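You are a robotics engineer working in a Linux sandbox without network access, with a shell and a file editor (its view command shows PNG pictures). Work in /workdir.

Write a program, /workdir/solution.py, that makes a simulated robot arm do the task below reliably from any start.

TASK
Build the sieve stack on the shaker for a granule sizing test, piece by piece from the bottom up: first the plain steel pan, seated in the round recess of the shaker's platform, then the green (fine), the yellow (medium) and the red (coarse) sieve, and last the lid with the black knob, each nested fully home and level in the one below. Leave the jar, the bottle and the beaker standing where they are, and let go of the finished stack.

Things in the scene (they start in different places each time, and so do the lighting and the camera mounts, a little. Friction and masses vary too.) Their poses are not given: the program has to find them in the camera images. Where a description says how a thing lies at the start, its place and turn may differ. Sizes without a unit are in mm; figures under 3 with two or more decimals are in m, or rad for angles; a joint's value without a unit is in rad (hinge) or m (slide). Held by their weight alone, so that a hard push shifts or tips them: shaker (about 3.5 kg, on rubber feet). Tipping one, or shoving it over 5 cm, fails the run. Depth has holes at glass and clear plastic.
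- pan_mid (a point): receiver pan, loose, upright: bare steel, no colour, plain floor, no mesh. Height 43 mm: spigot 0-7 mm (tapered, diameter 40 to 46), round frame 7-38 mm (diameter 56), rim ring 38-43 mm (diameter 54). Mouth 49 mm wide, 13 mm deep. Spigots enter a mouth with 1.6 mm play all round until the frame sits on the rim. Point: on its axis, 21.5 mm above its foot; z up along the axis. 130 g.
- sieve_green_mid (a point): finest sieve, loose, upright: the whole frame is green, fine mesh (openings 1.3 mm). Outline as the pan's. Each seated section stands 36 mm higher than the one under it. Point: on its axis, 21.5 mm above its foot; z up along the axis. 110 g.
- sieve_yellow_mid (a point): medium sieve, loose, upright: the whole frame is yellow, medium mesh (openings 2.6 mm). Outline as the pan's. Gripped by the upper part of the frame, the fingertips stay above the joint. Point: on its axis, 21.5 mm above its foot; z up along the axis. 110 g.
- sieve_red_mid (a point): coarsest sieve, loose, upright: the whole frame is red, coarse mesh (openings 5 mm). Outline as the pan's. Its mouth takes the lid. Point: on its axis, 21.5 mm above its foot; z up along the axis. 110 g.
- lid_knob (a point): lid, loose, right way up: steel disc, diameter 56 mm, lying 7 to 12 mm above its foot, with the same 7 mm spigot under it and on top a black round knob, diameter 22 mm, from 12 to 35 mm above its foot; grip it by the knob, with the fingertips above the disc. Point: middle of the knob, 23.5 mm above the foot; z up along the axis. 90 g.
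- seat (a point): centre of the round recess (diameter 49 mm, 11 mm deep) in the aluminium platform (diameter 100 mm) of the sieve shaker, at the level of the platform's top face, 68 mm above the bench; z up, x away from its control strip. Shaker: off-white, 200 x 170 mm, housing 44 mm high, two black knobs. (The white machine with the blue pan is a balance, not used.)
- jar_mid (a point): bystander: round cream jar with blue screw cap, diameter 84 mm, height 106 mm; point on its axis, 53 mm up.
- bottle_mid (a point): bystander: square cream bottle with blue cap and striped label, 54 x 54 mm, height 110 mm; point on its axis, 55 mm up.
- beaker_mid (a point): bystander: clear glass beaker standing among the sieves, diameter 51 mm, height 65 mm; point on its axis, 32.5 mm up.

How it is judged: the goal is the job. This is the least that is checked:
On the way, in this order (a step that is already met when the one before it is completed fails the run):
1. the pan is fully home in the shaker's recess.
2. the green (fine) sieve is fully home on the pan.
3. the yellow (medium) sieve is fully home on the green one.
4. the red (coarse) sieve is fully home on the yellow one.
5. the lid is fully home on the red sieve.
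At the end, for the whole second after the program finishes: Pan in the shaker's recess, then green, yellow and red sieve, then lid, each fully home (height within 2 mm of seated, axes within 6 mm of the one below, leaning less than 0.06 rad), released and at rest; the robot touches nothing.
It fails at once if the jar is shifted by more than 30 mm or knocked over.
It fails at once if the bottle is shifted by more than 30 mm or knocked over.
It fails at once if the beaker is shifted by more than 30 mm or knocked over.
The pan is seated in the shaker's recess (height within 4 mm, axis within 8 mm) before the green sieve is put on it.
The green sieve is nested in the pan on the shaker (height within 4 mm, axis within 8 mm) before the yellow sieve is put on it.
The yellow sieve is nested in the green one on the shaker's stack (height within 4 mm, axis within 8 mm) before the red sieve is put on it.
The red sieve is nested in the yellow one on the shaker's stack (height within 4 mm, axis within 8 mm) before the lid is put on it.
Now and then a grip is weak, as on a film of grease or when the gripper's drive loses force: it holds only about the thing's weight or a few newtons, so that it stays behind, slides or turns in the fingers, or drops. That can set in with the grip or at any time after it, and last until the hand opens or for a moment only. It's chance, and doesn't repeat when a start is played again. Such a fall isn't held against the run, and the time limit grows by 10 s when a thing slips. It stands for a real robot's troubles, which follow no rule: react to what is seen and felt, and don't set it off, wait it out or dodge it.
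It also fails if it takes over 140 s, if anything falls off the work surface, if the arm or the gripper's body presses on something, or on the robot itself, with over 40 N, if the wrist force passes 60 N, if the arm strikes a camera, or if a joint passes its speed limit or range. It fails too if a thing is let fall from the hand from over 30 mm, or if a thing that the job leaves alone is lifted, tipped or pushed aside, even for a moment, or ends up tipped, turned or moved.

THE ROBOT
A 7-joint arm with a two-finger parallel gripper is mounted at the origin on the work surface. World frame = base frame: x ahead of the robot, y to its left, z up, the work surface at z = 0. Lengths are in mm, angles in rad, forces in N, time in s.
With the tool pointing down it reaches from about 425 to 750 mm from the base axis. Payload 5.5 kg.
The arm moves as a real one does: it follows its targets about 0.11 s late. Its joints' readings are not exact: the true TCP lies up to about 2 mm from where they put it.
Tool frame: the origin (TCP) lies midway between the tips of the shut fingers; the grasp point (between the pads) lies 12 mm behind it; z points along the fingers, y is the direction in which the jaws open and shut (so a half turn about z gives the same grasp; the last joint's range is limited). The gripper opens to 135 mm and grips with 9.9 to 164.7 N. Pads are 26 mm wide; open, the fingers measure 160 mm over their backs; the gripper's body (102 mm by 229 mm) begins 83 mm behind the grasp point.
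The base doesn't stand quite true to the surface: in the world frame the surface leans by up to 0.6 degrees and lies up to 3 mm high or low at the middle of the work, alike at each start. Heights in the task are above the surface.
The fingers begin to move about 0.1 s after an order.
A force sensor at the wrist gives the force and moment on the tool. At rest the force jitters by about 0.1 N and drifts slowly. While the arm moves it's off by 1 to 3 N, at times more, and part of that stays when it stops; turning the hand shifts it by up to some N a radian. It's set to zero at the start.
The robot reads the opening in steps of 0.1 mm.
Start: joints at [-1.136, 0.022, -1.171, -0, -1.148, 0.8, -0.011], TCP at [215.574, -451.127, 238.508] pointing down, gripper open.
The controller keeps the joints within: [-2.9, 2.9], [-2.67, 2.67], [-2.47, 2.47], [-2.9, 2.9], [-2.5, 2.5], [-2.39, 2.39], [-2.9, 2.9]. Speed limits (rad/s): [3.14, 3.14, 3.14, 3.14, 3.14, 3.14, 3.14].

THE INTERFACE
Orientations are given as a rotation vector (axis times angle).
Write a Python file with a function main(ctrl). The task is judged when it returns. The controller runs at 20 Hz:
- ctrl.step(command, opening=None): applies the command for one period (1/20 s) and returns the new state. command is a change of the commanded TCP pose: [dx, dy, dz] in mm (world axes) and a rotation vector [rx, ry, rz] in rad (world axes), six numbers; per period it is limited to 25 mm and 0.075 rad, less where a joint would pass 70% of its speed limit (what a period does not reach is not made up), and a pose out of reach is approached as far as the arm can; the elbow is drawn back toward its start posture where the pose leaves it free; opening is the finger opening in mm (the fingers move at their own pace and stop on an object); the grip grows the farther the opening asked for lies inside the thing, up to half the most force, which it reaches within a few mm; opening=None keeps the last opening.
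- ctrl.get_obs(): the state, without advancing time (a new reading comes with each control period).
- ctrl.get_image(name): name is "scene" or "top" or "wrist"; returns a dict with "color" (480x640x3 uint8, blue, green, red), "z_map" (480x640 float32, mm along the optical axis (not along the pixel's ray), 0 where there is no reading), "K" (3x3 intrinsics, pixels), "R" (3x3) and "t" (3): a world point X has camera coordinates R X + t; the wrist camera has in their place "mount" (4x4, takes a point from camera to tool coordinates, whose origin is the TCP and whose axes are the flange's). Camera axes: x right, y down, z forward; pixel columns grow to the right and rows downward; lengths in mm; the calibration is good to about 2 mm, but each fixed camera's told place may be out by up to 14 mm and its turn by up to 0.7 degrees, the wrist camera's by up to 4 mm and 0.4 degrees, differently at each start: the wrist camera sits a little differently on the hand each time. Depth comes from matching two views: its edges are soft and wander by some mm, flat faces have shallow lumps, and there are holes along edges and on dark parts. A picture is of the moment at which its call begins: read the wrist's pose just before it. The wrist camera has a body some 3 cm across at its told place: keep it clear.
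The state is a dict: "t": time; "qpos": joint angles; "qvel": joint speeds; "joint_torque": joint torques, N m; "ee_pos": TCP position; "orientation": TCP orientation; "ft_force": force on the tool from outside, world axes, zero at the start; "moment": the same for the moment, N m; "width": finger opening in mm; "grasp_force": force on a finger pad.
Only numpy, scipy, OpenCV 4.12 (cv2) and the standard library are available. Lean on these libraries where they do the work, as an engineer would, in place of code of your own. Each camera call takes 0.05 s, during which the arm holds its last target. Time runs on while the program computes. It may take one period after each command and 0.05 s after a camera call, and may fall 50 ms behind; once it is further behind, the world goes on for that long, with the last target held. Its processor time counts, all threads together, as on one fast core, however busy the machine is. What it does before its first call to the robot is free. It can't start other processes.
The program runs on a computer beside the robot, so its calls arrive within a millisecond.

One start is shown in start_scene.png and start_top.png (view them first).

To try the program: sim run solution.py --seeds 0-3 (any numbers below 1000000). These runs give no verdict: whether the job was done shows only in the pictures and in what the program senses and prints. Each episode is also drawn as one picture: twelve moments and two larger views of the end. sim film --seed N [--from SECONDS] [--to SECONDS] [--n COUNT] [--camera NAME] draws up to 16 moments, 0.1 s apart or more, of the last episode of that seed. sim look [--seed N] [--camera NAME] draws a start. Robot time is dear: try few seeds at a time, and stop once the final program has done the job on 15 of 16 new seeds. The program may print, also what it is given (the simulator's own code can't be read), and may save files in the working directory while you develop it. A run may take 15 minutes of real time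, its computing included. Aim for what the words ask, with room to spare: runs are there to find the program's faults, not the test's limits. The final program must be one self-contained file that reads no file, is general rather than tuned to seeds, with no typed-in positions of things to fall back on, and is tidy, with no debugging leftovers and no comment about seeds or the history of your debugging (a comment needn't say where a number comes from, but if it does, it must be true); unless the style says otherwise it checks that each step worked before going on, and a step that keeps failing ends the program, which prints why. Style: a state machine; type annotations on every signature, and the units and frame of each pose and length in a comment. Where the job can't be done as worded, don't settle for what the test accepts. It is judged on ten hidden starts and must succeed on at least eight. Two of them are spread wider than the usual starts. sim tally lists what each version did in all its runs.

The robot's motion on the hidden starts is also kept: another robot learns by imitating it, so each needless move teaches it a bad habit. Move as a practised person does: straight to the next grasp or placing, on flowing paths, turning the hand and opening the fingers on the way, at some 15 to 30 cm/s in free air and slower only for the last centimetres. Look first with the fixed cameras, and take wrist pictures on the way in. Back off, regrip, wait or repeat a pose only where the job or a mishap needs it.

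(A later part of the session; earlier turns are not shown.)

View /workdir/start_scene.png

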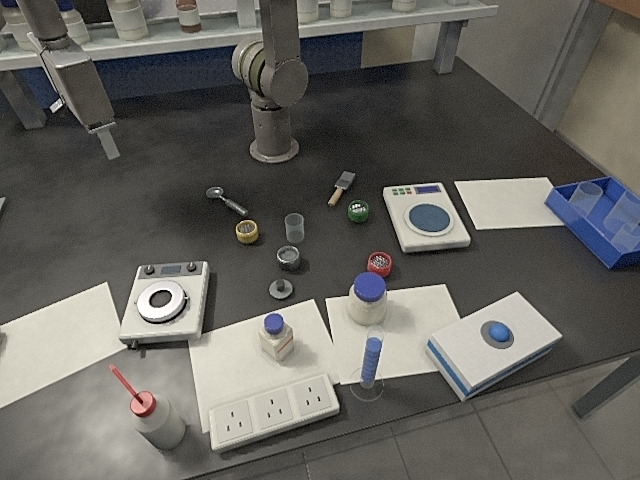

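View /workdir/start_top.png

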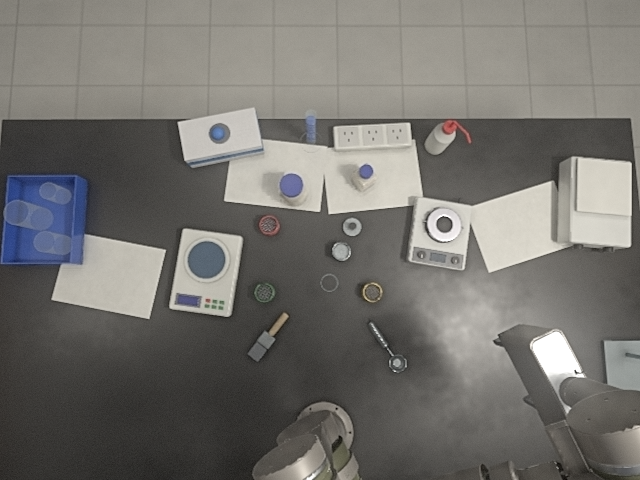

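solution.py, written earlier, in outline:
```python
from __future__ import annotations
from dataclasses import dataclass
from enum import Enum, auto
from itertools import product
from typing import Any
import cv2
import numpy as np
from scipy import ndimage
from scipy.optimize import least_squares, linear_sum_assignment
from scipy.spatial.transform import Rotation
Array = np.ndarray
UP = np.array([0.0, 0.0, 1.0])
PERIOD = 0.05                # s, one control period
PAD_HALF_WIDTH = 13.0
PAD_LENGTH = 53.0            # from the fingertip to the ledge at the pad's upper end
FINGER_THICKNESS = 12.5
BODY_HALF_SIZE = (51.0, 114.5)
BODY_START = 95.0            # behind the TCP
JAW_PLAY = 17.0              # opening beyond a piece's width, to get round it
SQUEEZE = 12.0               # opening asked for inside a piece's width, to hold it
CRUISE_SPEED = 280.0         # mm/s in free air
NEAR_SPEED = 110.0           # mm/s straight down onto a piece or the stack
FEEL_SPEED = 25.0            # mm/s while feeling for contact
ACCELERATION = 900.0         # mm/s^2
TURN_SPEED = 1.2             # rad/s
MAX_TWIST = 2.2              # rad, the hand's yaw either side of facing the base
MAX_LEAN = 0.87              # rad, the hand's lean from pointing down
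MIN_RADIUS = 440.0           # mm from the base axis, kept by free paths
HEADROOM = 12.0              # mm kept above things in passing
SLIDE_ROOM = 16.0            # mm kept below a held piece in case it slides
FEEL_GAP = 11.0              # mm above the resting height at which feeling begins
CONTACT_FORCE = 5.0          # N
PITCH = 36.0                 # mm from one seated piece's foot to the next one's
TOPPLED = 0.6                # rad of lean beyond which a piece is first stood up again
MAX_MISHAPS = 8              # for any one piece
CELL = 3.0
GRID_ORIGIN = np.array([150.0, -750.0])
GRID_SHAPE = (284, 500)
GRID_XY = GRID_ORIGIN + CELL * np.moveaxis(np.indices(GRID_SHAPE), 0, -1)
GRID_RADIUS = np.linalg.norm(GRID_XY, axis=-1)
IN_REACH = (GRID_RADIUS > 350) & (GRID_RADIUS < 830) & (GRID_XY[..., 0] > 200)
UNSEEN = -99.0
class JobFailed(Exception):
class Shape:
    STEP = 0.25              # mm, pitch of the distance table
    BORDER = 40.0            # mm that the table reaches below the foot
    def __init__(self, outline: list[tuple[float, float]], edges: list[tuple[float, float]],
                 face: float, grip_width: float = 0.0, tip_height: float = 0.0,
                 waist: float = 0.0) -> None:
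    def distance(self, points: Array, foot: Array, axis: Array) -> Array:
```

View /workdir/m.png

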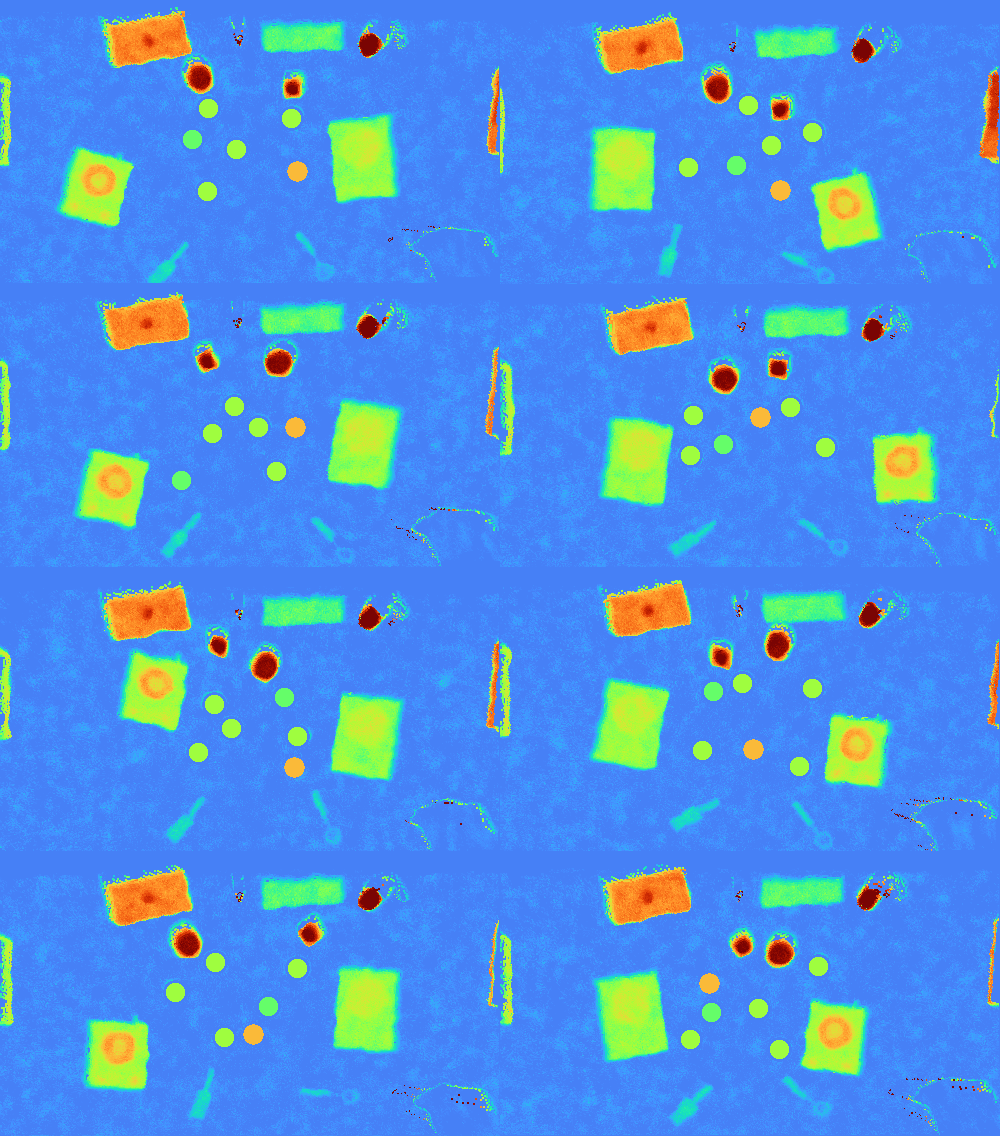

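View /workdir/m.png

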